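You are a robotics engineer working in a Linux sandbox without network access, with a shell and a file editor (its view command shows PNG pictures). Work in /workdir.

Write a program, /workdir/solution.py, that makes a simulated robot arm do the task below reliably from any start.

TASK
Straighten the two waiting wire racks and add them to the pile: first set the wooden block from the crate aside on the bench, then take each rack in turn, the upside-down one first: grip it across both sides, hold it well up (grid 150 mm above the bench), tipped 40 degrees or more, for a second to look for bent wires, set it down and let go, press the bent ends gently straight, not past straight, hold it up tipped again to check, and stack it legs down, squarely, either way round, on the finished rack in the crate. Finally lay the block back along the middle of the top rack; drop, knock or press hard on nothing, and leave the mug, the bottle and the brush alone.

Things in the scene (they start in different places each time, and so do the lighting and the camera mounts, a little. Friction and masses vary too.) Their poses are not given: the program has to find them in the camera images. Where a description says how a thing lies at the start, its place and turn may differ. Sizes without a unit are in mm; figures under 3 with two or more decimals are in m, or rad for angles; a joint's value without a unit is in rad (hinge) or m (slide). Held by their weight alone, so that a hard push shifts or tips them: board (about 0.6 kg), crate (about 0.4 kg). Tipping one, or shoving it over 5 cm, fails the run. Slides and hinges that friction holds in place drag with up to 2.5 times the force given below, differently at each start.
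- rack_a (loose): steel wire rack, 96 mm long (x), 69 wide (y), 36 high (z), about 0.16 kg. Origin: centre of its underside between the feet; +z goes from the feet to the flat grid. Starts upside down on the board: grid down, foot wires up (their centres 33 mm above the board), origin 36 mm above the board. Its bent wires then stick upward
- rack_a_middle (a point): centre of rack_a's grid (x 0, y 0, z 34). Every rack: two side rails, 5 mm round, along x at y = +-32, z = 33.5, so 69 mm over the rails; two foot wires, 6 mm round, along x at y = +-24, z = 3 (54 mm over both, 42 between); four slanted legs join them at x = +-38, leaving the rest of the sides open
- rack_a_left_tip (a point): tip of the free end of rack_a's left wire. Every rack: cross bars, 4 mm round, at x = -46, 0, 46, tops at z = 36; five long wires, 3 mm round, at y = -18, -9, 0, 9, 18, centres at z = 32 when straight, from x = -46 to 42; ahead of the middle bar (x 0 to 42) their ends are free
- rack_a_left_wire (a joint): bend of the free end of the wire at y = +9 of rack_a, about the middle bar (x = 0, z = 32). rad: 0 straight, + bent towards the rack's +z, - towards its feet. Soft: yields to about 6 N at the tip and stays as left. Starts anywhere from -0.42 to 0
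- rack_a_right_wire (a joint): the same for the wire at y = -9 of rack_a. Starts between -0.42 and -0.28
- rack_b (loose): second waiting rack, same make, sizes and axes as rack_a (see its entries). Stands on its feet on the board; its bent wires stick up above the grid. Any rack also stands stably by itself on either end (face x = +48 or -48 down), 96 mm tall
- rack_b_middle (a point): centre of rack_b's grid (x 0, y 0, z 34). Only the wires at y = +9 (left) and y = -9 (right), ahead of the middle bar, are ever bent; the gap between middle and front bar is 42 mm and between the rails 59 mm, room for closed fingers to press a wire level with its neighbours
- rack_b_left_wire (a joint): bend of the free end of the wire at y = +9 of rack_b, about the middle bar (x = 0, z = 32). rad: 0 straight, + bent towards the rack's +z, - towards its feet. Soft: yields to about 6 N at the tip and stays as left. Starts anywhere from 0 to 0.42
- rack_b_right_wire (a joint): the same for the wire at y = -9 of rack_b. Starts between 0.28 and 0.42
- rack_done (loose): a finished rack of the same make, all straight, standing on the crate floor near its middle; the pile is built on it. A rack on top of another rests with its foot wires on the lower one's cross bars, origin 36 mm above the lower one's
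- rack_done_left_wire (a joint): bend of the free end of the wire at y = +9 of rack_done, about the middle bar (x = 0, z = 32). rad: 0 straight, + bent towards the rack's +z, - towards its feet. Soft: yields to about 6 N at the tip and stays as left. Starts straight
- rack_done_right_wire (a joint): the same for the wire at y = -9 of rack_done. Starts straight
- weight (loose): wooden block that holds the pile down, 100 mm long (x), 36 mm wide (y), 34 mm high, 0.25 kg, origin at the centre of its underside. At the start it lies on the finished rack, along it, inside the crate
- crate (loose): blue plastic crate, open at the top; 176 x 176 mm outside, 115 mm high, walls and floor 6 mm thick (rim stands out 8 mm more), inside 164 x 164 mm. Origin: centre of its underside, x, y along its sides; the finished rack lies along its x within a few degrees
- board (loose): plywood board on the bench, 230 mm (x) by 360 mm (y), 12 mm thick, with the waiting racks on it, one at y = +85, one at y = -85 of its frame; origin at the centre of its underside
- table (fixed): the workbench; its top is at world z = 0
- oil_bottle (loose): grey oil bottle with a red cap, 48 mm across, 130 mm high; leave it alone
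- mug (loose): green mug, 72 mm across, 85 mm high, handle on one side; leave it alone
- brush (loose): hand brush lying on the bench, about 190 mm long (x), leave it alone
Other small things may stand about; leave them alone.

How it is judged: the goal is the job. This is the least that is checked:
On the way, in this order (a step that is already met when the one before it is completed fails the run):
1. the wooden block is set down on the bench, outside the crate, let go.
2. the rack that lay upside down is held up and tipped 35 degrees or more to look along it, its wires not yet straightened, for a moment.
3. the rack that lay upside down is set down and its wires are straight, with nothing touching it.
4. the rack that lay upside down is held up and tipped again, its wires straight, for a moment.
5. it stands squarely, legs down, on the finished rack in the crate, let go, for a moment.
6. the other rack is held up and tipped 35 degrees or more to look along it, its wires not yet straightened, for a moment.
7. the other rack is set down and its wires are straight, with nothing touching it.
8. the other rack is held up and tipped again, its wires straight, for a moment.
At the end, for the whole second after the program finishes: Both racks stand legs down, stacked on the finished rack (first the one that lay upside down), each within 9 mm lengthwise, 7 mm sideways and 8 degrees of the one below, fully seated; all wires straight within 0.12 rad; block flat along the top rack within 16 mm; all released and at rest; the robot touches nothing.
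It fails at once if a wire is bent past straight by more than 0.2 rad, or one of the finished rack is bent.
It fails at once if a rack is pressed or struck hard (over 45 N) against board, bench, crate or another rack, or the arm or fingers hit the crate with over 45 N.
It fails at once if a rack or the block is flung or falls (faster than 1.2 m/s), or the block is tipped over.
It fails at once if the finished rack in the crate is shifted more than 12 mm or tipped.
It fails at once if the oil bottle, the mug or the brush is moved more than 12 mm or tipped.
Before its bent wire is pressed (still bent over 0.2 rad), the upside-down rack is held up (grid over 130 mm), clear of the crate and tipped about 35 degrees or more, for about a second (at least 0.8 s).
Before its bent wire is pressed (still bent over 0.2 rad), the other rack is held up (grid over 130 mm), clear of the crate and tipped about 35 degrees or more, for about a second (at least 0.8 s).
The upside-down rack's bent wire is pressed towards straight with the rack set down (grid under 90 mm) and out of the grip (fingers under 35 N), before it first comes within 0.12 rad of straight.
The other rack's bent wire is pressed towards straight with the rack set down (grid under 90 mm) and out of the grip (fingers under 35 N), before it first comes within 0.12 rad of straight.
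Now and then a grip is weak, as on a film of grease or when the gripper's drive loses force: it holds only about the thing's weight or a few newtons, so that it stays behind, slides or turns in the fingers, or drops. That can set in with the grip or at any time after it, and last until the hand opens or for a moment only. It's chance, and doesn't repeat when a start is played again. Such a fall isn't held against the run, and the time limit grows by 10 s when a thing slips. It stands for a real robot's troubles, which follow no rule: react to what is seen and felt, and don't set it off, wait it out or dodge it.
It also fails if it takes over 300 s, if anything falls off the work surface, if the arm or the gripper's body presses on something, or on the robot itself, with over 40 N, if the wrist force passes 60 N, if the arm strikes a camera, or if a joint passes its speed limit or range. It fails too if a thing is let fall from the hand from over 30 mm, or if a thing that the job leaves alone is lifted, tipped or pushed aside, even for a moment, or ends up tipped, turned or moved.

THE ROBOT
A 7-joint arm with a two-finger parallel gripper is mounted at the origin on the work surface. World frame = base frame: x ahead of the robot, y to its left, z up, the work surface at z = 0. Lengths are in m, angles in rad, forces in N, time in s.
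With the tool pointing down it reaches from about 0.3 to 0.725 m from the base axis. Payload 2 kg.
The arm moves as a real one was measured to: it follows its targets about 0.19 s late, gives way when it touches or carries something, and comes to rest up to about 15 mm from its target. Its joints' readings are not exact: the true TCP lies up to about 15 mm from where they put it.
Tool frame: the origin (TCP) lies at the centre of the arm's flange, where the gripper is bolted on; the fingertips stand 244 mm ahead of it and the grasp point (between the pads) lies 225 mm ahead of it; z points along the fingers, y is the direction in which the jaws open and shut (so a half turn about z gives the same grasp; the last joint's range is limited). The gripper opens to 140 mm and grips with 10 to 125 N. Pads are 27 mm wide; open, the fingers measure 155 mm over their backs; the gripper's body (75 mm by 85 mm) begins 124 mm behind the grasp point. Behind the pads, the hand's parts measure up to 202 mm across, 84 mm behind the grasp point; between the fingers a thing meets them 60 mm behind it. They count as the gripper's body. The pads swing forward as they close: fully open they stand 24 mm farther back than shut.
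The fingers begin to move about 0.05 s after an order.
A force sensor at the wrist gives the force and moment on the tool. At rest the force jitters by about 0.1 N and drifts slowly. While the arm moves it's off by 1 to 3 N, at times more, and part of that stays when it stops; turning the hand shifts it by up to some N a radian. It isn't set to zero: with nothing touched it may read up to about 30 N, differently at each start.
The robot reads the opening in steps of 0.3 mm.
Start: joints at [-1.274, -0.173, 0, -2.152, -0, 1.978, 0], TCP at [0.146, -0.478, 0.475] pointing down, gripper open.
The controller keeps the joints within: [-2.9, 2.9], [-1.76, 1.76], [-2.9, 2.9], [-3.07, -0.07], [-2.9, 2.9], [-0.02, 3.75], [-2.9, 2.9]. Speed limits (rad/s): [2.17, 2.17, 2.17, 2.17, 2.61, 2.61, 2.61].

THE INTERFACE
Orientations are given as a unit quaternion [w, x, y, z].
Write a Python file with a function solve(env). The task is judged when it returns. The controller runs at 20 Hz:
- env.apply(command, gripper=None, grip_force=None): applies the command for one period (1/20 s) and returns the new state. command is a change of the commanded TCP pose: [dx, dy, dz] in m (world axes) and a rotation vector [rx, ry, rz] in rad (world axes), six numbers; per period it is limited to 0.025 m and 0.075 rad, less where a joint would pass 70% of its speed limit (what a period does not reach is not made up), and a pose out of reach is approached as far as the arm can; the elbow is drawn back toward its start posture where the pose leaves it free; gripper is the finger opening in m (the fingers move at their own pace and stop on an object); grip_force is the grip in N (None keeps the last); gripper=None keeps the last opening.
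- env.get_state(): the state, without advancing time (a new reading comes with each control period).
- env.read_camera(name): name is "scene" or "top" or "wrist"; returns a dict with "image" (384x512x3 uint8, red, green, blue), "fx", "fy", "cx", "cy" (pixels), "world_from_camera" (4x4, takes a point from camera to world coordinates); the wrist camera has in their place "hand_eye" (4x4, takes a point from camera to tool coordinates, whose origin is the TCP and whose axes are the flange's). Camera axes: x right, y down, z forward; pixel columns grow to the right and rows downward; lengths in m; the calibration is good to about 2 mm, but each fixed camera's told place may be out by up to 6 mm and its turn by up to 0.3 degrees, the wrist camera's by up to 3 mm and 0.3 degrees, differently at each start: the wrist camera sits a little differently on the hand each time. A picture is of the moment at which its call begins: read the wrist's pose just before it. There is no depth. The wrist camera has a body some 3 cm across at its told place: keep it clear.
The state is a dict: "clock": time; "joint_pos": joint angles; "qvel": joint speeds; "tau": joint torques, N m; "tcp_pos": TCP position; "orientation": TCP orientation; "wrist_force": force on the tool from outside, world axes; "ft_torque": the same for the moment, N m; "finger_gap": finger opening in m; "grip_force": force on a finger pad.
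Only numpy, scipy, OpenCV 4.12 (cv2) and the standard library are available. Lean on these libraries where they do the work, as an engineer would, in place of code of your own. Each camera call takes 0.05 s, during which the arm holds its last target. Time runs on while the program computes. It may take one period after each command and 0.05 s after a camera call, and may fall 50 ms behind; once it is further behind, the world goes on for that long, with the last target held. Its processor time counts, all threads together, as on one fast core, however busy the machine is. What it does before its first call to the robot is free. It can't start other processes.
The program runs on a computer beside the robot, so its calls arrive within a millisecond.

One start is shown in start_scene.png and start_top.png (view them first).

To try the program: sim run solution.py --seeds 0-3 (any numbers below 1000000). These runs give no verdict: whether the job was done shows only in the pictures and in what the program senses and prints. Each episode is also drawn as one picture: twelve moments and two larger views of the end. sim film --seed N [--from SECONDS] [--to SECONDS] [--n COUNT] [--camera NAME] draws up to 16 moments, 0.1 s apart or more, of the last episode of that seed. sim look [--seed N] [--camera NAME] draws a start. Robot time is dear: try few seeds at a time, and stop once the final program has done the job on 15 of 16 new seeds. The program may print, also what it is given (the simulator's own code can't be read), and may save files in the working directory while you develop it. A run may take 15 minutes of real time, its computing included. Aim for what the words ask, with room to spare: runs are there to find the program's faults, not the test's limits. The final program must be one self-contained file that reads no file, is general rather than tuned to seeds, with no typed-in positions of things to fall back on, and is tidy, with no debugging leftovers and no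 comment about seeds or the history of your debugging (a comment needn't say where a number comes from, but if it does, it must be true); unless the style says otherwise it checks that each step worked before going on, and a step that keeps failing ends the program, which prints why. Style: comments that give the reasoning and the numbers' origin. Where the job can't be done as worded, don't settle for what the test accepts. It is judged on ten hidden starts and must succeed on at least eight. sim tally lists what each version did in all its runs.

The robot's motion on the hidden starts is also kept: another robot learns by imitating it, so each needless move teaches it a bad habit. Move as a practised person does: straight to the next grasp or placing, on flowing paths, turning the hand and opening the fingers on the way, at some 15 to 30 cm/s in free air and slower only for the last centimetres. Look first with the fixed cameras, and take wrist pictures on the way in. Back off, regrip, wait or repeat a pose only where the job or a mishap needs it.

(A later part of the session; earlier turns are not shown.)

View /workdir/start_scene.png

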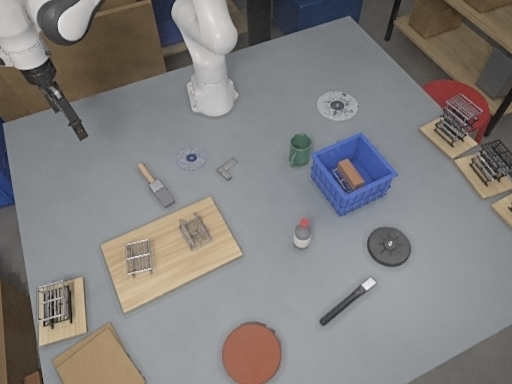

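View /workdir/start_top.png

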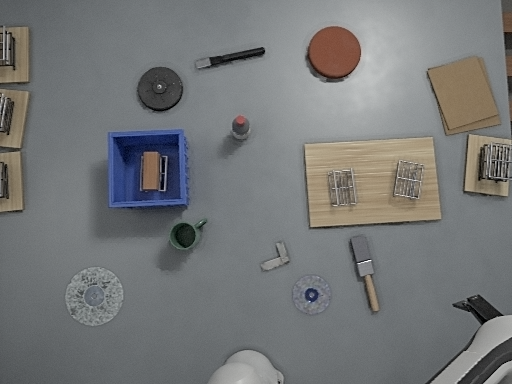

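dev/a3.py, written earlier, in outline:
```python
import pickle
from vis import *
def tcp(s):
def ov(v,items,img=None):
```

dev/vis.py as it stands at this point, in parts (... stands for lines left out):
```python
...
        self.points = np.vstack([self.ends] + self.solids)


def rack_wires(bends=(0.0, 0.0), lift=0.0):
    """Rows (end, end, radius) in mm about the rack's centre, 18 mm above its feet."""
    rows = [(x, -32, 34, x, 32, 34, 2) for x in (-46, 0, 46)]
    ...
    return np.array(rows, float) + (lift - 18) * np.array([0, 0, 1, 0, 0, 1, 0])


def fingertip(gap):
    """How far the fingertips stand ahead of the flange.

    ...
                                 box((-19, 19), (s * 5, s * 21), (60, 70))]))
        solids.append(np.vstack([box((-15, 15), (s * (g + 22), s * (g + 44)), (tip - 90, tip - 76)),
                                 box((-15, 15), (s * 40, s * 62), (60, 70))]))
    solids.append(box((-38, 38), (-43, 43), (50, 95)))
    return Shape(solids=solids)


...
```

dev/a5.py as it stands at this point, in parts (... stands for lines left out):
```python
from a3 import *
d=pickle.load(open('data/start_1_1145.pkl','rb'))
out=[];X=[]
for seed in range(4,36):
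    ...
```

```bash
cd /workdir; python3 - <<'E'
s=open('dev/vis.py').read()
s=s.replace("""    solids.append(box((-38, 38), (-43, 43), (50, 95)))\n""","""    solids.append(box((-10, 10), (-45, 45), (95, 100)))\n""")
open('dev/vis.py','w').write(s)
E
cat > dev/head.py <<'E'
"""Straighten two wire racks and stack them in the crate, under the wooden block.

The top camera finds everything roughly. The wrist camera then finds each thing again on
the way in, relative to the fingers, which cancels the error of the joint readings. Every
setting down and pressing ends by touch. The upside-down rack is turned over in two quarter
turns, standing on its end in between, since the hand cannot lie flat at bench height.
"""
E
cat > dev/arm.py <<'E'


# ----------------------------------------------------------------------- motion

class Mishap(Exception):
    """A step did not work; the job looks again and goes on from what it finds."""


class GiveUp(Exception):
    """The job cannot go on."""


GRASP = 0.225       # flange to grasp point
PERIOD = 0.05
LAG = 0.19          # the arm follows its targets this late
TRAVEL, LIFT, APPROACH, CREEP = 0.26, 0.20, 0.13, 0.03      # m/s
TURN = 1.1          # rad/s, inside the controller's 1.5


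def hand_frame(hand):
    """Tool axes at the grasp point, for hand = (x, y, z, heading, tilt).

    Heading is where the tool's x axis points; a positive tilt swings the fingers that way.
    """
    return frame(hand[:3], hand[3], -hand[4], np.pi)


def flange_frame(hand):
    return hand_frame(hand) @ frame([0, 0, -GRASP])


def raised(hand, height):
    return hand + np.array([0, 0, height, 0, 0])


def at_height(hand, z):
    return raised(hand, z - hand[2])


class Arm:
    """Moves the grasp point in smooth strokes that add up, so one flows into the next.

    The arm is soft and its joints stick, so a PI loop holds it on the intended path.
    """

    RAMP = 0.4
    GAIN_P = 0.4
    GAIN_I = np.array([4.0, 4.0, 4.0, 2.5, 2.5, 2.5])
    BUMP = 18.0         # N; well above the sensor's error in motion, well below harm

    def __init__(self, env):
        self.env = env
        self.read(env.get_state())
        self.command = self.flange.copy()
        self.goal = np.array([*self.point, bearing(self.flange[:3, 0]), 0.0])
        self.strokes = []
        self.time, self.clock = 0.0, self.state["clock"] - PERIOD
        self.past = deque([(0.0, self.goal.copy())], maxlen=8)
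        self.forces = deque([self.force], maxlen=5)
        self.force_zero = self.force.copy()
        self.error, self.trim = np.zeros(6), np.zeros(6)
        self.servo = np.ones(6)     # which of the six errors are being corrected
        self.opening = self.gap
        self.held_width = None

    def read(self, state):
        self.state = state
        self.flange = frame(state["tcp_pos"])
        self.flange[:3, :3] = Rotation.from_quat(state["orientation"], scalar_first=True).as_matrix()
        self.point = apply(self.flange, [0, 0, GRASP])
        self.force = np.array(state["wrist_force"])
        self.gap = state["finger_gap"]
        self.busy_since = time.process_time()

    def planned(self):
        """Where the strokes put the hand now."""
        hand = self.goal.copy()
        for start, duration, rise, change in self.strokes:
            t = self.time - start

            def covered(t):     # the integral of a speed that rises from 0 to 1 as a half cosine
                u = np.clip(t, 0, rise)
                return u / 2 - rise / (2 * np.pi) * np.sin(np.pi * u / rise) + max(t - rise, 0)

            hand -= change * (1 - (covered(t) - covered(t - duration + rise)) / (duration - rise))
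        return hand

    def move(self, goal, speed=TRAVEL, rise=RAMP):
        """Begin a stroke to `goal`, on top of those under way."""
        change = goal - self.goal
        cruise = max(np.linalg.norm(change[:3]) / speed, np.linalg.norm(change[3:]) / TURN)
        if cruise < rise:
            cruise = rise = max(np.sqrt(cruise * rise), 0.15)
        self.strokes.append((self.time, cruise + rise, rise, change))
        self.goal = np.array(goal)

    def halt(self):
        self.goal, self.strokes = self.planned(), []

    def time_left(self):
        return max([s[0] + s[1] - self.time for s in self.strokes], default=-LAG)

    def step(self):
        # A camera call costs a period; making it up keeps the speed even.
        elapsed = np.clip(self.state["clock"] - self.clock, PERIOD, 2 * PERIOD)
        self.time, self.clock = self.time + elapsed, self.state["clock"]
        self.strokes = [s for s in self.strokes if s[0] + s[1] + LAG > self.time]
        hand = self.planned()
        self.past.append((self.time, hand))
        times, hands = zip(*self.past)
        self.due = np.array([np.interp(self.time - PERIOD - LAG, times, h) for h in np.transpose(hands)])
        turn = hand_frame(self.due)[:3, :3] @ self.flange[:3, :3].T
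        self.error = np.r_[self.due[:3] - self.point, Rotation.from_matrix(turn).as_rotvec()]
        self.trim += self.GAIN_I * self.servo * self.error * PERIOD
        offset = self.trim + self.GAIN_P * self.servo * self.error

        target = hand_frame(hand)
        target[:3, :3] = Rotation.from_rotvec(offset[3:]).as_matrix() @ target[:3, :3]
        target[:3, 3] += offset[:3] - GRASP * target[:3, 2]
        shift = target[:3, 3] - self.command[:3, 3]
        turn = Rotation.from_matrix(target[:3, :3] @ self.command[:3, :3].T).as_rotvec()
        share = 1 / max(1, np.linalg.norm(shift) / 0.025, np.linalg.norm(turn) / 0.075)
        self.command[:3, 3] += share * shift
        self.command[:3, :3] = Rotation.from_rotvec(share * turn).as_matrix() @ self.command[:3, :3]
        self.read(self.env.apply(share * np.r_[shift, turn], self.opening, 40.0))
        self.forces.append(self.force)
        self.watch()

    def watch(self):
        if self.held_width and abs(self.gap - self.held_width) > 0.006:
            self.held_width = None
            raise Mishap("it slipped from the fingers")
        if self.servo[2]:
            if np.linalg.norm(self.force - self.force_zero) > self.BUMP:
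                self.servo[:] = 0
                raise Mishap("the hand met something")
            self.force_zero += 0.05 * (self.force - self.force_zero)

    def pace(self):
        """Called during long computations, to keep the arm moving meanwhile."""
        if time.process_time() - self.busy_since > 0.7 * PERIOD:
            self.step()

    def run(self, until=lambda: False, lead=-LAG):
        """Go on until the condition holds or the strokes are within `lead` of their end."""
        while not until() and self.time_left() > lead + 1e-6:
            self.step()

    def wait(self, seconds):
        for _ in range(round(seconds / PERIOD)):
            self.step()

    def settle(self, tolerance, axes=slice(0, 3)):
        """Give the loop up to 1.5 s to bring the hand within tolerance."""
        for _ in range(30):
            if np.linalg.norm(self.error[axes]) < tolerance:
                return
            self.step()

    def fly(self, goal, top, clear, near):
        """Arch over to `goal` at height `top`.

        The hand sets off sideways once above `clear`, and sinks once within `near`.
        """
        if self.goal[2] < top:
            self.move(at_height(self.goal, top), LIFT)
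            self.run(lambda: self.planned()[2] >= clear)
        self.move(at_height(goal, top))
        self.run(lambda: np.linalg.norm(self.planned()[:2] - goal[:2]) < near)
        self.move(goal, LIFT)

    def grip(self, width):
        """Close on a thing, slowly for the last millimetres, and check its width."""
        self.servo[:] = 0
        self.opening = width + 0.008
        for _ in range(20):
            self.step()
            if self.gap < self.opening + 0.008:
                self.opening -= 0.004
            if self.state["grip_force"] > 10 or self.opening < width - 0.012:
                break
        self.opening = max(width - 0.025, 0)
        self.wait(0.15)
        self.servo[:] = 1
        if abs(self.gap - width) > 0.005:
            raise Mishap(f"the fingers closed to {self.gap / MM:.0f} mm, not {width / MM:.0f}")
        self.held_width = self.gap

    def release(self, opening):
        self.held_width, self.opening = None, opening
        for _ in range(15):
            self.step()
            if self.gap > opening - 0.012:
                break
        self.servo[:] = 1

    def creep_down(self, goal, margin, overrun):
        """Come to `margin` above `goal`, then creep on; yields the upward force each period."""
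        self.move(raised(goal, margin), APPROACH)
        self.run(lead=0.1)
        self.settle(0.0025, slice(0, 2))
        zero = np.mean(self.forces, axis=0)[2]
        self.servo[2] = 0
        self.move(raised(goal, -overrun), CREEP, rise=0.2)
        while self.strokes:
            self.step()
            yield self.force[2] - zero

    def touch_down(self, goal):
        """Lower what is held until it stands; gives how far above `goal` that was."""
        heights = deque([np.inf], maxlen=3)
        for force in self.creep_down(goal, 0.009, 0.030):
            heights.append(self.point[2])
            # Force alone is too noisy in motion: the hand must also have stopped sinking.
            if force > 12 or (force > 3.5 and heights[0] - heights[-1] < 0.001):
                self.halt()
                self.servo[:] = 0
                self.move(at_height(self.goal, self.point[2]))
                self.wait(0.1)
                return self.point[2] - goal[2]
        self.servo[2] = 1
        raise Mishap("nothing was felt underneath")

    def press(self, goal, margin, lift):
        """Press a wire down until the fingertips rest on its neighbours, at `goal`.

        The wire gives at a steady force; the neighbours make the force climb beyond that.
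        20 N is more than the stiffest wire takes (2.5 x 6 N at the tip, pressed 4 mm short
        of it). Gives how far above `goal` the fingers stopped.
        """
        heights = deque([np.inf], maxlen=4)
        limit, first, force_then = 20.0, None, 0.0
        for force in self.creep_down(goal, margin, 0.050):
            z = self.point[2]
            heights.append(z)
            sinking = heights[0] - z > 0.0012
            if force < 3.5:
                first = z
            elif sinking and first is not None and first - z > 0.004:
                force_then = max(force_then, force)
                limit = min(force_then + 4, 24)
            if (force > limit and not sinking) or force > 26 or z < goal[2] - 0.005:
                break
        self.halt()
        z = self.point[2]
        self.move(raised(goal, lift), LIFT)
        self.run(lambda: self.due[2] > z)
        self.servo[2] = 1
        print('   press: stop %.1f first %.1f yield %.1f force %.1f lat'%((z-goal[2])/MM,((first or 0)-goal[2])/MM,force_then,force),self.error[:2]/MM)  #DBG
        return z - goal[2]
E
cat > dev/job.py <<'E'


# -------------------------------------------------------------------------- job

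BOARD_TOP, CRATE_FLOOR, RIM = 0.012, 0.006, 0.115
FLY = 0.21          # grasp height that keeps a tipped grid above 150 mm and clears the bottle
TIP = 50 * DEG      # 10 degrees more than asked
LEAN = 22 * DEG     # the hand leans so when stacking, which shows the camera the pile
STRAIGHT = 0.09     # rad; a wire seen to be bent less than this is in order (0.12 is allowed)
BENDS = np.arange(-0.45, 0.46, 0.05)
ON_SUPPORT = (0.01, 0.01, 0.01, 0.03, 0.03, 0.1)    # spreads for View.refine
LEVEL = (0.01, 0.01, 0.01, 0, 0, 0.1)
IN_HAND = (0.005, 0.002, 0.005, 0.03, 0.1, 0.03)


class Thing:
    def __init__(self, name, shape, pose, evidence):
        self.name, self.shape, self.pose, self.evidence = name, shape, pose, evidence
        self.in_hand = None     # its pose in the tool frame while it is held


class Rack(Thing):
    def __init__(self, name, pose):
        super().__init__(name, RACK, pose, View.steel)
        self.press_rest = self.rest()       # bent wires stick up from the way it first lies
        self.inspected = self.pressed = self.checked = self.stacked = False
        self.forget_wires()

    def rest(self):
        return max(RESTS, key=lambda r: resting(r, (0, 0), 0, 0)[2, :3] @ self.pose[2, :3])

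    def forget_wires(self):
        self.misfit = np.zeros((2, 2, len(BENDS)))      # by end, wire and bend

    def see_wires(self, view, pose):
        """Add a picture's evidence on which end is the free one and how its wires stand."""
        window = view.window(RACK, pose, 14)
        valid = view.crop(view.valid, window) > 0
        seen = view.crop(view.steel(), window)[valid]
        for end in (0, 1):
            turned = pose @ frame(yaw=end * np.pi)
            fixed = view.render(Shape(rack_wires(())), turned, window, 0.01)
            straight = [view.render(Shape([free_end(w, 0)]), turned, window, 0.01) for w in (0, 1)]
            for wire, (k, bend) in product((0, 1), enumerate(BENDS)):
                bent = view.render(Shape([free_end(wire, bend)]), turned, window, 0.01)
                cover = blur(np.maximum.reduce([fixed, bent, straight[1 - wire]]), view.SOFTNESS)
                self.misfit[end, wire, k] += np.log(1 - max(correlation(cover[valid], seen), 0) ** 2)

    def wires(self):
        """The free end (+1 or -1 along the pose's x) and the bends at y = +9 and -9 there."""
        straight = self.misfit[:, 0, len(BENDS) // 2]
        end = np.argmin(self.misfit.min(2).sum(1) - straight)
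        return 1 - 2 * end, BENDS[self.misfit[end].argmin(1)]


def azimuth_near(heading, place, period=2 * np.pi):
    """The equivalent heading that keeps the last joint nearest the middle of its range."""
    return bearing(place) + wrap(heading - bearing(place), period)


def largest_blob(view, evidence, height):
    """Filled outline and place of the largest patch within the arm's reach."""
    mask = cv2.morphologyEx((evidence > 0.5).astype(np.uint8), cv2.MORPH_OPEN, disc(5))
    outlines = cv2.findContours(mask, cv2.RETR_EXTERNAL, cv2.CHAIN_APPROX_SIMPLE)[0]
    for outline in sorted(outlines, key=cv2.contourArea, reverse=True):
        place = view.on_level(np.array(cv2.minAreaRect(outline)[0]), height)
        if np.hypot(*place[:2]) < 0.78:
            return cv2.drawContours(np.zeros_like(evidence), [outline], 0, 1.0, cv2.FILLED), place
    raise GiveUp("the top camera does not show the crate and the board")


class Job:
    def __init__(self, env):
        self.env = env
        self.arm = Arm(env)
        self.mount_error = np.eye(4)
        self.racks, self.stacked = [], 0

    # ------------------------------------------------------------------ looking

    def top_view(self):
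        shot = self.env.read_camera("top")
        self.arm.read(self.env.get_state())
        return View(shot, np.array(shot["world_from_camera"]), self.arm.pace)

    def wrist_view(self):
        self.arm.read(self.env.get_state())
        flange, gap = self.arm.flange, self.arm.gap
        shot = self.env.read_camera("wrist")
        self.arm.read(self.env.get_state())
        view = View(shot, flange @ self.mount_error @ np.array(shot["hand_eye"]), self.arm.pace)
        view.flange = flange
        view.hide(hand_shape(gap), flange)
        return view

    def calibrate_wrist(self, shot, gap):
        """Find how the camera sits from where it sees the dark, open fingertips."""
        view = View(shot, np.array(shot["hand_eye"]), self.arm.pace)
        tips = view.render(Shape(solids=pads(gap, 12)), np.eye(4), view.whole) > 0.3
        view.valid *= cv2.dilate(tips.astype(np.uint8), disc(25))
        bench = blur(cv2.morphologyEx(blur(view.grey, 2), cv2.MORPH_CLOSE, np.ones((71, 71))), 3)
        dark = blur(1 - ramp(blur(view.grey, 0.7) / bench, 0.68, 0.88), 1.1)
        score, seen = view.refine(dark, Shape(solids=[p - (0, 0, GRASP) for p in pads(gap, 60)]),
                                  frame((0, 0, GRASP)), (0.004, 0.004, 0.004, 0, 0, 0))
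        if score > 0.85:
            self.mount_error = frame((0, 0, GRASP) - seen[:3, 3])
        print('mount',round(score,3),self.mount_error[:3,3]/MM)  #DBG

    def find_crate(self, top):
        outline, place = largest_blob(top, top.blue(), RIM / 2)
        outline = blur(outline, top.SOFTNESS)
        guesses = [frame((*place[:2], 0), yaw) for yaw in np.arange(-45, 45, 10) * DEG]
        guess = top.search(outline, CRATE, guesses, 0.03)[0][1]
        self.crate = top.refine(outline, CRATE, guess, (0.01, 0.01, 0, 0, 0, 0.2))[1]
        guesses = [frame((*self.crate[:2, 3], CRATE_FLOOR + 0.053), yaw)
                   for yaw in np.arange(-90, 90, 6) * DEG]
        score, pose = top.search(top.wood(), BLOCK, guesses, 0.04)[0]
        if score < 0.5:
            raise GiveUp("the top camera does not show the block in the crate")
        self.block = Thing("block", BLOCK, pose, View.wood)
        self.pile = frame((*pose[:2, 3], CRATE_FLOOR + 0.018), bearing(pose[:, 0]))

    def find_racks(self, top):
        outline, place = largest_blob(top, top.wood(), BOARD_TOP)
        outline = blur(outline, top.SOFTNESS)
        guesses = [frame((*place[:2], 0), yaw) for yaw in np.arange(-90, 90, 12) * DEG]
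        guess = top.search(outline, BOARD, guesses, 0.03)[0][1]
        self.board = top.refine(outline, BOARD, guess, (0.01, 0.01, 0, 0, 0, 0.2))[1]
        steel, fits = top.steel(), []
        for side in (1, -1):
            place = apply(self.board, (0, side * 0.085, 0))
            guesses = [resting(FEET, place, BOARD_TOP, yaw) for yaw in np.arange(-90, 90, 8) * DEG]
            pose = top.search(steel, RACK, guesses, 0.04)[0][1]
            fits.append([top.refine(steel, RACK, pose @ frame(roll=roll), (0.005, 0.005, 0, 0, 0, 0.1))
                         for roll in (0, np.pi)])
        print('top',[[round(f[0],3) for f in ff] for ff in fits])  #DBG
        # Exactly one lies upside down: take the pairing that explains the picture better.
        fits.sort(key=lambda f: f[0][0] - f[1][0])
        self.racks = [Rack("upside-down rack", fits[0][1][1]), Rack("standing rack", fits[1][0][1])]

    def find_free_bench(self, top):
        """A bare spot for the block, on the way from the crate to the board if there is one."""
        light = np.log(blur(top.grey, 0.8) + 10)
        edges = cv2.morphologyEx(light, cv2.MORPH_GRADIENT, np.ones((3, 3))) > 0.2
        colour = top.rgb / (top.grey[..., None] + 10)
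        tinted = np.linalg.norm(blur(colour - np.median(colour[::4, ::4], axis=(0, 1)), 1), axis=2) > 0.17
        room = cv2.distanceTransform((~(edges | tinted)).astype(np.uint8), cv2.DIST_L2, 5)
        spots = np.array([(r * np.cos(a), r * np.sin(a), 0) for r in np.arange(0.38, 0.67, 0.01)
                          for a in np.arange(-1.0, 1.2, 0.02)])
        pixels, depth = top.project(spots)
        room = cv2.remap(room, pixels[:, None].astype(np.float32), None, cv2.INTER_NEAREST)[:, 0]
        room = room * depth[:, 0] / top.focal[0]
        detour = sum(np.linalg.norm(spots - end[:3, 3], axis=1) for end in (self.crate, self.board))
        # 110 mm holds the block, the knuckles and the errors of the camera and the arm.
        best = np.argmin(detour + 10 * np.maximum(0.11 - room, 0))
        if room[best] < 0.07:
            raise GiveUp("there is no room on the bench for the block")
        self.parking = spots[best]
        print('parking',self.parking,room[best])  #DBG

    def fit(self, view, evidence, shape, guess, reach, spread=ON_SUPPORT):
        """Find a resting thing near a guess; gives (score, pose)."""
        if reach:
            guesses = [guess.copy() for _ in range(5)]
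            for k, turned in enumerate(guesses):
                turned[:3, :3] = frame(yaw=(k - 2) * 4 * DEG)[:3, :3] @ guess[:3, :3]
            guess = view.search(evidence, shape, guesses, reach)[0][1]
        score, pose = view.refine(evidence, shape, guess, spread)
        # It stands level, so a lean is the joint readings' error: take it out about the fingers.
        upright = Rotation.align_vectors([UP], [pose[:3, :3] @ guess[2, :3]])[0].as_matrix()
        point = apply(view.flange, (0, 0, GRASP))
        print('   fit %.2f lean %.1f'%(score,np.degrees(Rotation.from_matrix(upright).magnitude())),end=' ')  #DBG
        pose[:3, :3], pose[:3, 3] = upright @ pose[:3, :3], point + upright @ (pose[:3, 3] - point)
        return score, pose

    def locate(self, thing, reach=0.025):
        view = self.wrist_view()
        spread = LEVEL if thing is self.block else ON_SUPPORT
        score, pose = self.fit(view, thing.evidence(view), thing.shape, thing.pose, reach, spread)
        print(thing.name,'%.2f'%self.arm.clock,(pose[:3,3]-thing.pose[:3,3])/MM,pose[:3,3]/MM)  #DBG
        LOG.notes.append((len(LOG.pics)-1,thing.name,view.pose,pose,score))  #DBG
        if score < 0.6:
            raise Mishap(f"the {thing.name} is not where it should be")
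        thing.pose = pose
        return view

    def locate_pile(self, view, cover, reach):
        """Find the pile's top rack, around the thing that lies or is held above it."""
        view.hide(cover.shape, cover.pose, 5)
        shape = Shape(np.vstack([rack_wires(lift=-36 * k) for k in range(self.stacked + 1)]))
        score, pose = self.fit(view, view.steel(), shape, self.pile, reach)
        print('pile','%.2f'%self.arm.clock,(pose[:3,3]-self.pile[:3,3])/MM,pose[:3,3]/MM,round(bearing(pose[:,0])/DEG,1))  #DBG
        LOG.notes.append((len(LOG.pics)-1,'pile',view.pose,pose,score))  #DBG
        if score > 0.5:
            self.pile = pose
        return score > 0.5

    def see_held(self, thing):
        """Measure how the thing sits in the fingers; gives the view and whether it stayed put."""
        view = self.wrist_view()
        world, view.pose = view.pose, inverse(view.flange) @ view.pose
        score, pose = view.refine(thing.evidence(view), thing.shape, thing.in_hand, IN_HAND)
        view.pose = world
        change = inverse(thing.in_hand) @ pose
        moved = np.linalg.norm(change[:3, 3])
        turned = Rotation.from_matrix(change[:3, :3]).magnitude()
        print('   held %.2f'%score,'%.2f'%self.arm.clock,pose[:3,3]/MM,'moved %.1f turned %.1f'%(moved/MM,turned/DEG),'gap %.1f f %.0f'%(self.arm.gap/MM,self.arm.state['grip_force']))  #DBG
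        LOG.notes.append((len(LOG.pics)-1,'held '+thing.name,view.pose,view.flange@pose,score))  #DBG
        if score > 0.5:
            thing.in_hand = pose
        thing.pose = view.flange @ thing.in_hand
        return view

    # ----------------------------------------------------------------- handling

    def pick(self, thing, heading, tilt, point, width, approach):
        """Grip `point` of the thing; `approach` starts the hand towards a hover above it."""
        before = thing.pose

        def grasp():
            place = apply(thing.pose, point)
            turned = bearing((thing.pose[:3, :3] @ before[:3, :3].T)[:, 0])
            return np.array([*place, heading + turned, tilt])

        arm = self.arm
        approach(grasp())
        arm.run(lead=0.2)
        view = self.locate(thing)
        arm.move(grasp(), APPROACH)
        if thing is not self.block:
            thing.see_wires(view, thing.pose)
        elif not self.stacked:
            self.locate_pile(view, thing, 0.015)
        arm.run(lead=-0.1)
        arm.settle(0.003)
        print('   grasp err',arm.error[:3]/MM,arm.error[3:]/DEG,'%.2f'%arm.clock)  #DBG
        arm.grip(width)
        thing.in_hand = inverse(arm.flange) @ thing.pose
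        thing.in_hand[1, 3] = 0     # the pads centre it
        self.see_held(thing)

    def approach_from_afar(self, width):
        def approach(grasp):
            self.arm.opening = width + 0.032
            inside = self.in_crate(self.arm.goal)
            far = np.linalg.norm(grasp[:2] - self.arm.goal[:2]) > 0.1
            hover = raised(grasp, 0.065)
            if self.in_crate(grasp):
                hover[2] = max(hover[2], RIM + 0.04)
            top = 0.19 if far else hover[2]
            self.arm.fly(hover, max(top, hover[2]), RIM + 0.035 if inside else 0.09, 0.08)
        return approach

    def in_crate(self, place):
        return np.abs(apply(inverse(self.crate), place[:3])[:2]).max() < 0.1

    def placing(self, thing, centre, heading, tilt):
        """The hand that puts the held thing's centre at `centre`, level, at about this tilt."""
        turn = hand_frame([0, 0, 0, 0, tilt])[:3, :3] @ thing.in_hand[:3, :3]
        axis = turn[:, np.argmax(np.abs(turn[2]))]
        hand = np.array([0, 0, 0, heading, tilt + np.arctan(axis[0] / axis[2])])
        hand[:3] = centre - (flange_frame(hand) @ thing.in_hand)[:3, 3]
        return hand

    def set_down(self, thing, goal, opening):
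        above = self.arm.touch_down(goal)
        print('   touch %.1f'%(above/MM),self.arm.error[:2]/MM,self.arm.error[3:]/DEG,'%.2f'%self.arm.clock)  #DBG
        thing.pose = self.arm.flange @ thing.in_hand
        axis = np.argmax(np.abs(thing.pose[2, :3]))
        level = Rotation.align_vectors([UP * np.sign(thing.pose[2, axis])], [thing.pose[:3, axis]])[0]
        thing.pose[:3, :3] = level.as_matrix() @ thing.pose[:3, :3]
        thing.in_hand = None
        self.arm.release(opening)

    def work_spot(self, rack):
        """Where on the board, clear of the other rack, the arm can best tilt its hand."""
        spots = apply(self.board, [(x, y, BOARD_TOP) for x in np.linspace(-0.04, 0.04, 9)
                                   for y in np.linspace(-0.1, 0.1, 21)])
        cost = (3 * np.maximum(np.abs(np.linalg.norm(spots, axis=1) - 0.58) - 0.02, 0)
                + np.linalg.norm(spots - rack.pose[:3, 3], axis=1))
        for other in self.racks:
            if other is not rack and not other.stacked:
                cost += 20 * np.maximum(0.16 - np.linalg.norm(spots - other.pose[:3, 3], axis=1), 0)
        return spots[np.argmin(cost)]

    def hold_tipped(self, rack, spot, heading, tilt):
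        """Lift the rack over `spot`, tip it and look at it for a second."""
        arm = self.arm
        arm.move(at_height(arm.goal, FLY), LIFT)
        arm.run(lambda: arm.planned()[2] > rack.pose[2, 3] + 0.045)
        arm.move(np.array([*spot[:2], FLY, heading, arm.goal[4]]))
        # Tilting along the radius would take the wrist out of reach, so most of the turn is first.
        arm.run(lambda: abs(arm.planned()[3] - heading) < 60 * DEG)
        arm.move(np.array([*spot[:2], FLY, heading, tilt]))
        arm.run(lead=0.05)
        start = arm.state["clock"]
        view = self.see_held(rack)
        rack.see_wires(view, rack.pose)
        arm.wait(start + 1.05 - arm.state["clock"])
        self.see_held(rack)
        print('   hold: tip %.0f grid z %.0f'%(np.degrees(np.arccos(abs(rack.pose[2,2]))),apply(rack.pose,(0,0,.016))[2]/MM),rack.wires())  #DBG

    def lower_to_board(self, rack, centre, heading, tilt, opening):
        arm = self.arm
        goal = self.placing(rack, centre, heading, tilt)
        arm.move(at_height(goal, arm.goal[2]))
        arm.run(lead=0.9)
        arm.move(raised(goal, 0.04), LIFT)
        arm.run(lead=0.35)
        self.see_held(rack)
        self.set_down(rack, self.placing(rack, centre, heading, tilt), opening)

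    # -------------------------------------------------------------------- steps

    def pick_block(self):
        block = self.block
        heading = azimuth_near(bearing(block.pose[:, 0]), block.pose[:, 3], np.pi)
        # 11 mm above its centre leaves the fingertips 10 mm clear of what it lies on.
        self.pick(block, heading, 0.0, (0, 0, 0.011), 0.036, self.approach_from_afar(0.036))

    def park_block(self):
        self.pick_block()
        arm = self.arm
        goal = self.placing(self.block, self.parking + 0.017 * UP, arm.goal[3], 0.0)
        arm.fly(raised(goal, 0.045), 0.19, RIM + 0.04, 0.05)
        arm.run(lead=0.35)
        self.see_held(self.block)
        self.set_down(self.block, goal, 0.066)

    def inspect(self, rack):
        on_back = rack.rest() == BACK
        point, width = (FOOT_GRIP if on_back else RAIL_GRIP)
        heading = azimuth_near(bearing(rack.pose[:, 0]), rack.pose[:, 3], np.pi)
        self.pick(rack, heading, 0.0, point, width, self.approach_from_afar(width))
        spot = self.work_spot(rack)
        heading = bearing(spot) + (-97 if on_back else 90) * DEG
        centre = np.array([*spot[:2], rack.pose[2, 3]])
        self.hold_tipped(rack, spot, heading, -TIP)
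        rack.inspected = True
        self.lower_to_board(rack, centre, heading, 0.0, width + 0.025)

    def straighten(self, rack):
        arm = self.arm
        on_back = rack.rest() == BACK
        # Heights of the closed fingertips above the rack's centre: level with the wires, and
        # clear of the foot wires or of a fully bent wire.
        level, clear = (-0.0125, 0.026) if on_back else (0.0155, 0.040)
        reach = fingertip(0) - GRASP
        arm.move(at_height(arm.goal, rack.pose[2, 3] + clear + reach), APPROACH)
        view = self.locate(rack, 0)
        rack.see_wires(view, rack.pose)
        end, bends = rack.wires()
        print('   wires',end,bends)  #DBG
        arm.run(lambda: arm.point[2] > arm.goal[2] - 0.008)
        # 2 mm apart, the fingers are too wide to slip between a wire's neighbours.
        arm.opening = 0.002
        heading = arm.goal[3] + wrap(bearing(rack.pose[:, 0]) - arm.goal[3], np.pi)
        todo = [w for w in np.argsort(-np.abs(bends)) if abs(bends[w]) > 0.01]
        todo = list(np.argsort(-np.abs(bends)))
        for wire in todo:
            place = apply(rack.pose, end * np.array([0.025, (1 - 2 * wire) * 0.0065, 0]))
            goal = np.array([*place[:2], rack.pose[2, 3] + level + reach, heading, 0.0])
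            arm.move(at_height(goal, arm.goal[2]), APPROACH)
            arm.run(lead=0.1)
            lift = clear - level if wire == todo[-1] else 0.023
            above = arm.press(goal, 0.021, lift)
            arm.run(lambda: arm.planned()[2] > goal[2] + 0.01)
        rack.pressed = True
        rack.forget_wires()

    def approach_from_press(self, width):
        def approach(grasp):
            arm = self.arm
            arm.run(lambda: arm.point[2] > arm.goal[2] - 0.006)
            arm.opening = width + 0.032
            arm.move(raised(grasp, 0.045))
        return approach

    def stand_on_end(self, rack):
        point, width = FOOT_GRIP
        heading = self.arm.goal[3] + wrap(bearing(rack.pose[:, 0]) - self.arm.goal[3], np.pi)
        self.pick(rack, heading, -TIP, point, width, self.approach_from_press(width))
        centre = rack.pose[:3, 3] + 0.030 * UP
        self.hold_tipped(rack, centre, heading, 0.0)
        rack.checked = True
        self.lower_to_board(rack, centre, heading, np.pi / 2 - TIP, 0.11)

    def stack(self, rack):
        arm = self.arm
        point, width = RAIL_GRIP
        if rack.rest() == FEET:
            heading = arm.goal[3] + wrap(bearing(rack.pose[:, 0]) - arm.goal[3], np.pi)
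            self.pick(rack, heading, LEAN, point, width, self.approach_from_press(width))
            self.hold_tipped(rack, rack.pose[:3, 3], heading, LEAN - TIP)
            rack.checked = True
        else:
            heading = arm.goal[3] + wrap(bearing(rack.pose[:, 2]) - arm.goal[3])

            def swing_over(grasp):
                arm.move(raised(arm.goal, 0.03), APPROACH)
                arm.move(raised(grasp, 0.03))

            self.pick(rack, heading, LEAN - np.pi / 2, point, width, swing_over)
        self.put_on_pile(rack, 0.036, LEAN, width + 0.02)
        rack.stacked = True
        self.stacked += 1
        self.pile = rack.pose
        arm.move(at_height(arm.goal, 0.19), LIFT)
        arm.run(lambda: arm.planned()[2] > rack.pose[2, 3] + 0.05)
        self.locate(rack, 0)

    def put_on_pile(self, thing, rise, tilt, opening):
        arm = self.arm

        def goal():
            heading = azimuth_near(bearing(self.pile[:, 0]), self.pile[:, 3], np.pi)
            askew = wrap(bearing(thing.in_hand[:, 0] if abs(thing.in_hand[0,0])>.5 else thing.in_hand[:,2]), np.pi)
            return self.placing(thing, self.pile[:3, 3] + rise * UP, heading, tilt)

        arm.fly(at_height(goal(), FLY), FLY, arm.goal[2] + 0.04, 0.04)
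        arm.move(raised(goal(), 0.07), LIFT)
        self.locate_pile(self.see_held(thing), thing, 0.025)
        arm.move(raised(goal(), 0.045), APPROACH)
        arm.run(lead=0.1)
        self.locate_pile(self.see_held(thing), thing, 0)
        self.set_down(thing, goal(), opening)

    def run(self):
        arm = self.arm
        shot = self.env.read_camera("wrist")
        top = self.top_view()
        self.find_crate(top)
        self.calibrate_wrist(shot, arm.gap)
        self.find_racks(top)
        self.find_free_bench(top)
        self.park_block()
        for rack in self.racks:
            self.inspect(rack)
            self.straighten(rack)
            if rack.rest() == BACK:
                self.stand_on_end(rack)
            self.stack(rack)
        self.pick_block()
        self.put_on_pile(self.block, 0.035, 0.0, 0.066)
        arm.move(raised(arm.goal, 0.08), LIFT)
        arm.run()
        self.locate(self.block, 0)


RAIL_GRIP = ((0, 0, 0.0155), 0.069)
FOOT_GRIP = ((0, 0, -0.015), 0.054)


def solve(env):
    try:
        Job(env).run()
    except (GiveUp, Mishap) as reason:
        print("Stopped:", reason)
E
python3 - <<'E'
s=open('/workdir/dev/vis.py').read()
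a=s.index('def rack_wires');b=s.index('def fingertip')
s=s[:a]+'''def free_end(wire, bend):
    """The bendable end of the wire at y = +9 (0) or y = -9 (1)."""
    y = 9 - 18 * wire
    return 0, y, 14, 42 * np.cos(bend), y, 14 + 42 * np.sin(bend), 1.5


def rack_wires(bends=(0.0, 0.0), lift=0.0):
    """Rows (end, end, radius) in mm about the rack's centre, 18 mm above its feet."""
    rows = [(x, -32, 16, x, 32, 16, 2) for x in (-46, 0, 46)]
    for side in (1, -1):
        rows += [(-45.5, 32 * side, 15.5, 45.5, 32 * side, 15.5, 2.5),
                 (-45, 24 * side, -15, 45, 24 * side, -15, 3)]
        rows += [(x, 24 * side, -15, x, 32 * side, 15.5, 1.5) for x in (-38, 38)]
    rows += [(-46, y, 14, 0 if abs(y) == 9 else 42, y, 14, 1.5) for y in range(-18, 19, 9)]
    rows += [free_end(wire, bend) for wire, bend in enumerate(bends)]
    return np.array(rows, float) + lift * np.array([0, 0, 1, 0, 0, 1, 0])


'''+s[b:]
open('/workdir/dev/vis.py','w').write(s)
E
cat > dev/mk.sh <<'E'
cd /workdir; cat dev/head.py dev/vis.py dev/arm.py dev/job.py > dev/full.py; cat dev/full.py dev/log.py > dev/t.py; grep -v '#DBG' dev/full.py > solution.py
E
sh dev/mk.sh
cat > dev/a6.py <<'E'
from a3 import ov
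import pickle,full
from full import *
np.set_printoptions(precision=3,suppress=True,linewidth=170)
d=pickle.load(open('data/start_1_1145.pkl','rb'))
out=[]
for seed in range(4,44):
    r=dict(d['top']);r['image']=cv2.imread('looks/top_%d.png'%seed)[:,:,::-1]
    T=r['world_from_camera'].copy();T[2,3]=1.2
    top=View(r,T);j=Job.__new__(Job);t=time.time()
    j.find_crate(top);t1=time.time();j.find_racks(top);t2=time.time();j.find_free_bench(top)
    print(seed,'%.2f %.2f %.2f'%(t1-t,t2-t1,time.time()-t2),j.crate[:2,3],[(k.pose[:2,3],round(np.hypot(*k.pose[:2,3]),2),round(bearing(k.pose[:,0])/DEG)) for k in j.racks])
    im=ov(top,[(CRATE,j.crate),(BOARD,j.board),(BLOCK,j.block.pose),(BLOCK,frame(j.parking))])
    for k,c in zip(j.racks,'AB'): cv2.putText(im,c,tuple((top.project(k.pose[None,:3,3])[0][0]*2+[-10,-50]).astype(int)),0,1,(0,0,255),2)
    out.append(im[160:560,110:960])
for n in (0,1): cv2.imwrite('z%d.png'%n,cv2.resize(np.vstack([np.hstack(out[n*20+i:n*20+i+4]) for i in range(0,20,4)]),None,fx=.6,fy=.6,interpolation=cv2.INTER_AREA))
E
python3 dev/a6.py | paste - - - | sed 's/array//g;s/np.float64//g'
```

View /workdir/z0.png

```text
top [[0.801, 0.888], [0.601, 0.541]]	parking [0.583 0.143 0.   ] 0.1119599529525422	4 0.08 0.20 0.03 [0.612 0.346] [(([ 0.53 , -0.246]), (0.58), 1), (([ 0.533, -0.414]), (0.68), -16)]
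top [[0.926, 0.927], [0.827, 0.829]]	parking [0.495 0.07  0.   ] 0.09006263746288683	5 0.07 0.20 0.03 [0.562 0.307] [(([ 0.506, -0.286]), (0.58), -7), (([ 0.491, -0.123]), (0.51), -8)]
top [[0.916, 0.887], [0.879, 0.948]]	parking [0.55  0.022 0.   ] 0.11336914425289668	6 0.06 0.16 0.02 [0.587 0.272] [(([ 0.486, -0.357]), (0.6), -5), (([ 0.514, -0.19 ]), (0.55), -2)]
top [[0.948, 0.919], [0.632, 0.871]]	parking [ 0.509 -0.031  0.   ] 0.11067491953808652	7 0.05 0.16 0.02 [0.509 0.324] [(([ 0.443, -0.399]), (0.6), 12), (([ 0.434, -0.23 ]), (0.49), -25)]
top [[0.874, 0.885], [0.909, 0.781]]	parking [0.51 0.02 0.  ] 0.1101420946913512	8 0.05 0.16 0.02 [0.542 0.326] [(([ 0.505, -0.186]), (0.54), 5), (([ 0.476, -0.35 ]), (0.59), -8)]
top [[0.871, 0.91], [0.792, 0.854]]	parking [0.377 0.281 0.   ] 0.11130078203461692	9 0.05 0.16 0.02 [0.579 0.293] [(([ 0.497, -0.34 ]), (0.6), 23), (([ 0.48 , -0.165]), (0.51), 14)]
top [[0.911, 0.909], [0.877, 0.921]]	parking [0.54  0.011 0.   ] 0.11877844515548368	10 0.06 0.17 0.02 [0.599 0.302] [(([ 0.466, -0.368]), (0.59), 14), (([ 0.466, -0.203]), (0.51), 18)]
top [[0.727, 0.687], [0.845, 0.89]]	parking [0.53  0.011 0.   ] 0.1103760338268664	11 0.06 0.16 0.02 [0.463 0.262] [(([ 0.515, -0.36 ]), (0.63), 1), (([ 0.527, -0.196]), (0.56), 0)]
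top [[0.923, 0.924], [0.879, 0.926]]	parking [0.523 0.084 0.   ] 0.11029542413215612	12 0.06 0.16 0.02 [0.549 0.372] [(([ 0.492, -0.306]), (0.58), -10), (([ 0.499, -0.138]), (0.52), 14)]
top [[0.88, 0.903], [0.873, 0.894]]	parking [0.546 0.066 0.   ] 0.11270054982419088	13 0.06 0.16 0.02 [0.561 0.346] [(([ 0.548, -0.152]), (0.57), -22), (([ 0.511, -0.324]), (0.6), -17)]
top [[0.885, 0.883], [0.738, 0.436]]	parking [0.651 0.159 0.   ] 0.0943786890729183	14 0.06 0.16 0.02 [0.602 0.346] [(([ 0.585, -0.135]), (0.6), -5), (([ 0.581, -0.308]), (0.66), 4)]
top [[0.841, 0.782], [0.902, 0.922]]	parking [0.537 0.054 0.   ] 0.11640309487408484	15 0.06 0.17 0.02 [0.51  0.348] [(([ 0.589, -0.332]), (0.68), 30), (([ 0.548, -0.163]), (0.57), 30)]
top [[0.824, 0.875], [0.906, 0.872]]	parking [0.551 0.147 0.   ] 0.11276256145873437	16 0.07 0.19 0.02 [0.468 0.353] [(([ 0.432, -0.134]), (0.45), 5), (([ 0.456, -0.303]), (0.55), 10)]
top [[0.919, 0.893], [0.863, 0.935]]	parking [0.59  0.024 0.   ] 0.1154397573916224	17 0.06 0.18 0.02 [0.62  0.288] [(([ 0.57 , -0.362]), (0.68), 20), (([ 0.532, -0.198]), (0.57), 18)]
top [[0.89, 0.835], [0.84, 0.939]]	parking [0.51 0.   0.  ] 0.13868080445631745	18 0.06 0.19 0.02 [0.531 0.279] [(([ 0.475, -0.404]), (0.62), -10), (([ 0.488, -0.234]), (0.54), -31)]
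top [[0.895, 0.909], [0.897, 0.922]]	parking [0.526 0.063 0.   ] 0.11296688156022909	19 0.07 0.18 0.02 [0.483 0.295] [(([ 0.452, -0.318]), (0.55), 16), (([ 0.436, -0.155]), (0.46), -1)]
top [[0.846, 0.858], [0.741, 0.758]]	parking [0.53  0.011 0.   ] 0.11865423636388138	20 0.06 0.19 0.02 [0.57  0.286] [(([ 0.499, -0.379]), (0.63), -16), (([ 0.482, -0.196]), (0.52), -15)]
top [[0.862, 0.931], [0.862, 0.82]]	parking [0.536 0.065 0.   ] 0.11141052349102427	21 0.07 0.18 0.02 [0.565 0.328] [(([ 0.456, -0.17 ]), (0.49), 3), (([ 0.467, -0.342]), (0.58), -10)]
top [[0.823, 0.835], [0.779, 0.684]]	parking [0.54  0.022 0.   ] 0.11199173426239233	22 0.06 0.19 0.02 [0.551 0.299] [(([ 0.512, -0.201]), (0.55), 27), (([ 0.549, -0.371]), (0.66), 13)]
top [[0.907, 0.881], [0.804, 0.896]]	parking [0.505 0.071 0.   ] 0.11002427095602518	23 0.06 0.19 0.02 [0.524 0.275] [(([ 0.494, -0.312]), (0.58), 13), (([ 0.47 , -0.151]), (0.49), 10)]
top [[0.877, 0.907], [0.775, 0.794]]	parking [0.55  0.022 0.   ] 0.12715178248197959	24 0.07 0.17 0.02 [0.592 0.332] [(([ 0.517, -0.281]), (0.59), -23), (([ 0.462, -0.443]), (0.64), -18)]
top [[0.365, 0.248], [0.932, 0.775]]	parking [0.54  0.011 0.   ] 0.14074828979718046	25 0.06 0.17 0.02 [0.579 0.279] [(([ 0.512, -0.234]), (0.56), -17), (([ 0.524, -0.403]), (0.66), -6)]
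top [[0.907, 0.888], [0.88, 0.936]]	parking [0.56  0.022 0.   ] 0.1068357580129273	26 0.07 0.19 0.02 [0.589 0.324] [(([ 0.558, -0.343]), (0.65), 11), (([ 0.554, -0.177]), (0.58), 12)]
top [[0.862, 0.852], [0.764, 0.916]]	parking [ 0.549 -0.033  0.   ] 0.11155421634069061	27 0.07 0.19 0.03 [0.62  0.349] [(([ 0.487, -0.405]), (0.63), -18), (([ 0.528, -0.238]), (0.58), -22)]
top [[0.92, 0.894], [0.92, 0.809]]	parking [0.566 0.127 0.   ] 0.11067241653571741	28 0.07 0.19 0.02 [0.588 0.352] [(([ 0.512, -0.171]), (0.54), -16), (([ 0.522, -0.337]), (0.62), 5)]
top [[0.843, 0.916], [0.816, 0.826]]	parking [ 0.51 -0.02  0.  ] 0.11176584311851809	29 0.06 0.17 0.02 [0.53  0.343] [(([ 0.532, -0.265]), (0.59), 5), (([ 0.496, -0.434]), (0.66), -20)]
top [[0.777, 0.759], [0.901, 0.779]]	parking [0.525 0.074 0.   ] 0.11032157875193772	30 0.04 0.13 0.03 [0.567 0.298] [(([ 0.533, -0.151]), (0.55), 23), (([ 0.576, -0.315]), (0.66), 24)]
top [[0.708, 0.723], [0.816, 0.882]]	parking [ 0.54  -0.011  0.   ] 0.11534228287128129	31 0.07 0.21 0.03 [0.613 0.351] [(([ 0.459, -0.38 ]), (0.6), 2), (([ 0.512, -0.222]), (0.56), -8)]
top [[0.917, 0.924], [0.897, 0.916]]	parking [0.559 0.034 0.   ] 0.11058508161845217	32 0.07 0.19 0.02 [0.548 0.384] [(([ 0.54 , -0.365]), (0.65), -8), (([ 0.536, -0.189]), (0.57), 3)]
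top [[0.856, 0.94], [0.76, 0.805]]	parking [ 0.52  -0.021  0.   ] 0.11410517217053016	33 0.07 0.20 0.03 [0.591 0.342] [(([ 0.456, -0.244]), (0.52), -11), (([ 0.448, -0.417]), (0.61), -17)]
top [[0.892, 0.809], [0.8, 0.902]]	parking [0.553 0.089 0.   ] 0.10289268271425024	34 0.07 0.21 0.02 [0.487 0.276] [(([ 0.547, -0.324]), (0.64), 23), (([ 0.492, -0.161]), (0.52), 12)]
top [[0.862, 0.828], [0.81, 0.831]]	parking [0.52 0.01 0.  ] 0.12061558214308264	35 0.04 0.20 0.03 [0.545 0.324] [(([ 0.455, -0.391]), (0.6), -28), (([ 0.521, -0.234]), (0.57), -21)]
top [[0.896, 0.91], [0.905, 0.828]]	parking [0.525 0.128 0.   ] 0.11136520329688777	36 0.06 0.19 0.03 [0.536 0.37 ] [(([ 0.529, -0.162]), (0.55), 3), (([ 0.487, -0.329]), (0.59), -8)]
top [[0.872, 0.914], [0.835, 0.868]]	parking [0.516 0.062 0.   ] 0.11293478123019066	37 0.06 0.18 0.02 [0.522 0.349] [(([ 0.493, -0.181]), (0.53), -4), (([ 0.49 , -0.351]), (0.6), 18)]
top [[0.884, 0.818], [0.894, 0.924]]	parking [ 0.52  -0.021  0.   ] 0.11576753840676926	38 0.06 0.18 0.03 [0.594 0.241] [(([ 0.462, -0.4  ]), (0.61), 0), (([ 0.499, -0.237]), (0.55), -22)]
top [[0.858, 0.903], [0.308, 0.24]]	parking [0.489 0.029 0.   ] 0.11036193375534332	39 0.06 0.19 0.02 [0.491 0.285] [(([ 0.536, -0.218]), (0.58), -13), (([ 0.495, -0.378]), (0.62), 2)]
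top [[0.895, 0.853], [0.868, 0.884]]	parking [ 0.48  -0.019  0.   ] 0.11074632551138985	40 0.07 0.20 0.02 [0.496 0.316] [(([ 0.442, -0.442]), (0.62), -22), (([ 0.466, -0.28 ]), (0.54), -10)]
top [[0.854, 0.913], [0.733, 0.646]]	parking [0.574 0.081 0.   ] 0.12807415517144574	41 0.06 0.18 0.02 [0.587 0.386] [(([ 0.543, -0.213]), (0.58), -7), (([ 0.587, -0.387]), (0.7), -7)]
top [[0.868, 0.907], [0.864, 0.71]]	parking [0.52 0.01 0.  ] 0.12679956437964737	42 0.06 0.18 0.03 [0.557 0.36 ] [(([ 0.509, -0.232]), (0.56), -6), (([ 0.472, -0.398]), (0.62), 2)]
top [[0.881, 0.853], [0.898, 0.94]]	parking [0.509 0.031 0.   ] 0.1194387500584419	43 0.06 0.18 0.02 [0.568 0.353] [(([ 0.421, -0.389]), (0.57), -15), (([ 0.47 , -0.225]), (0.52), 0)]
```

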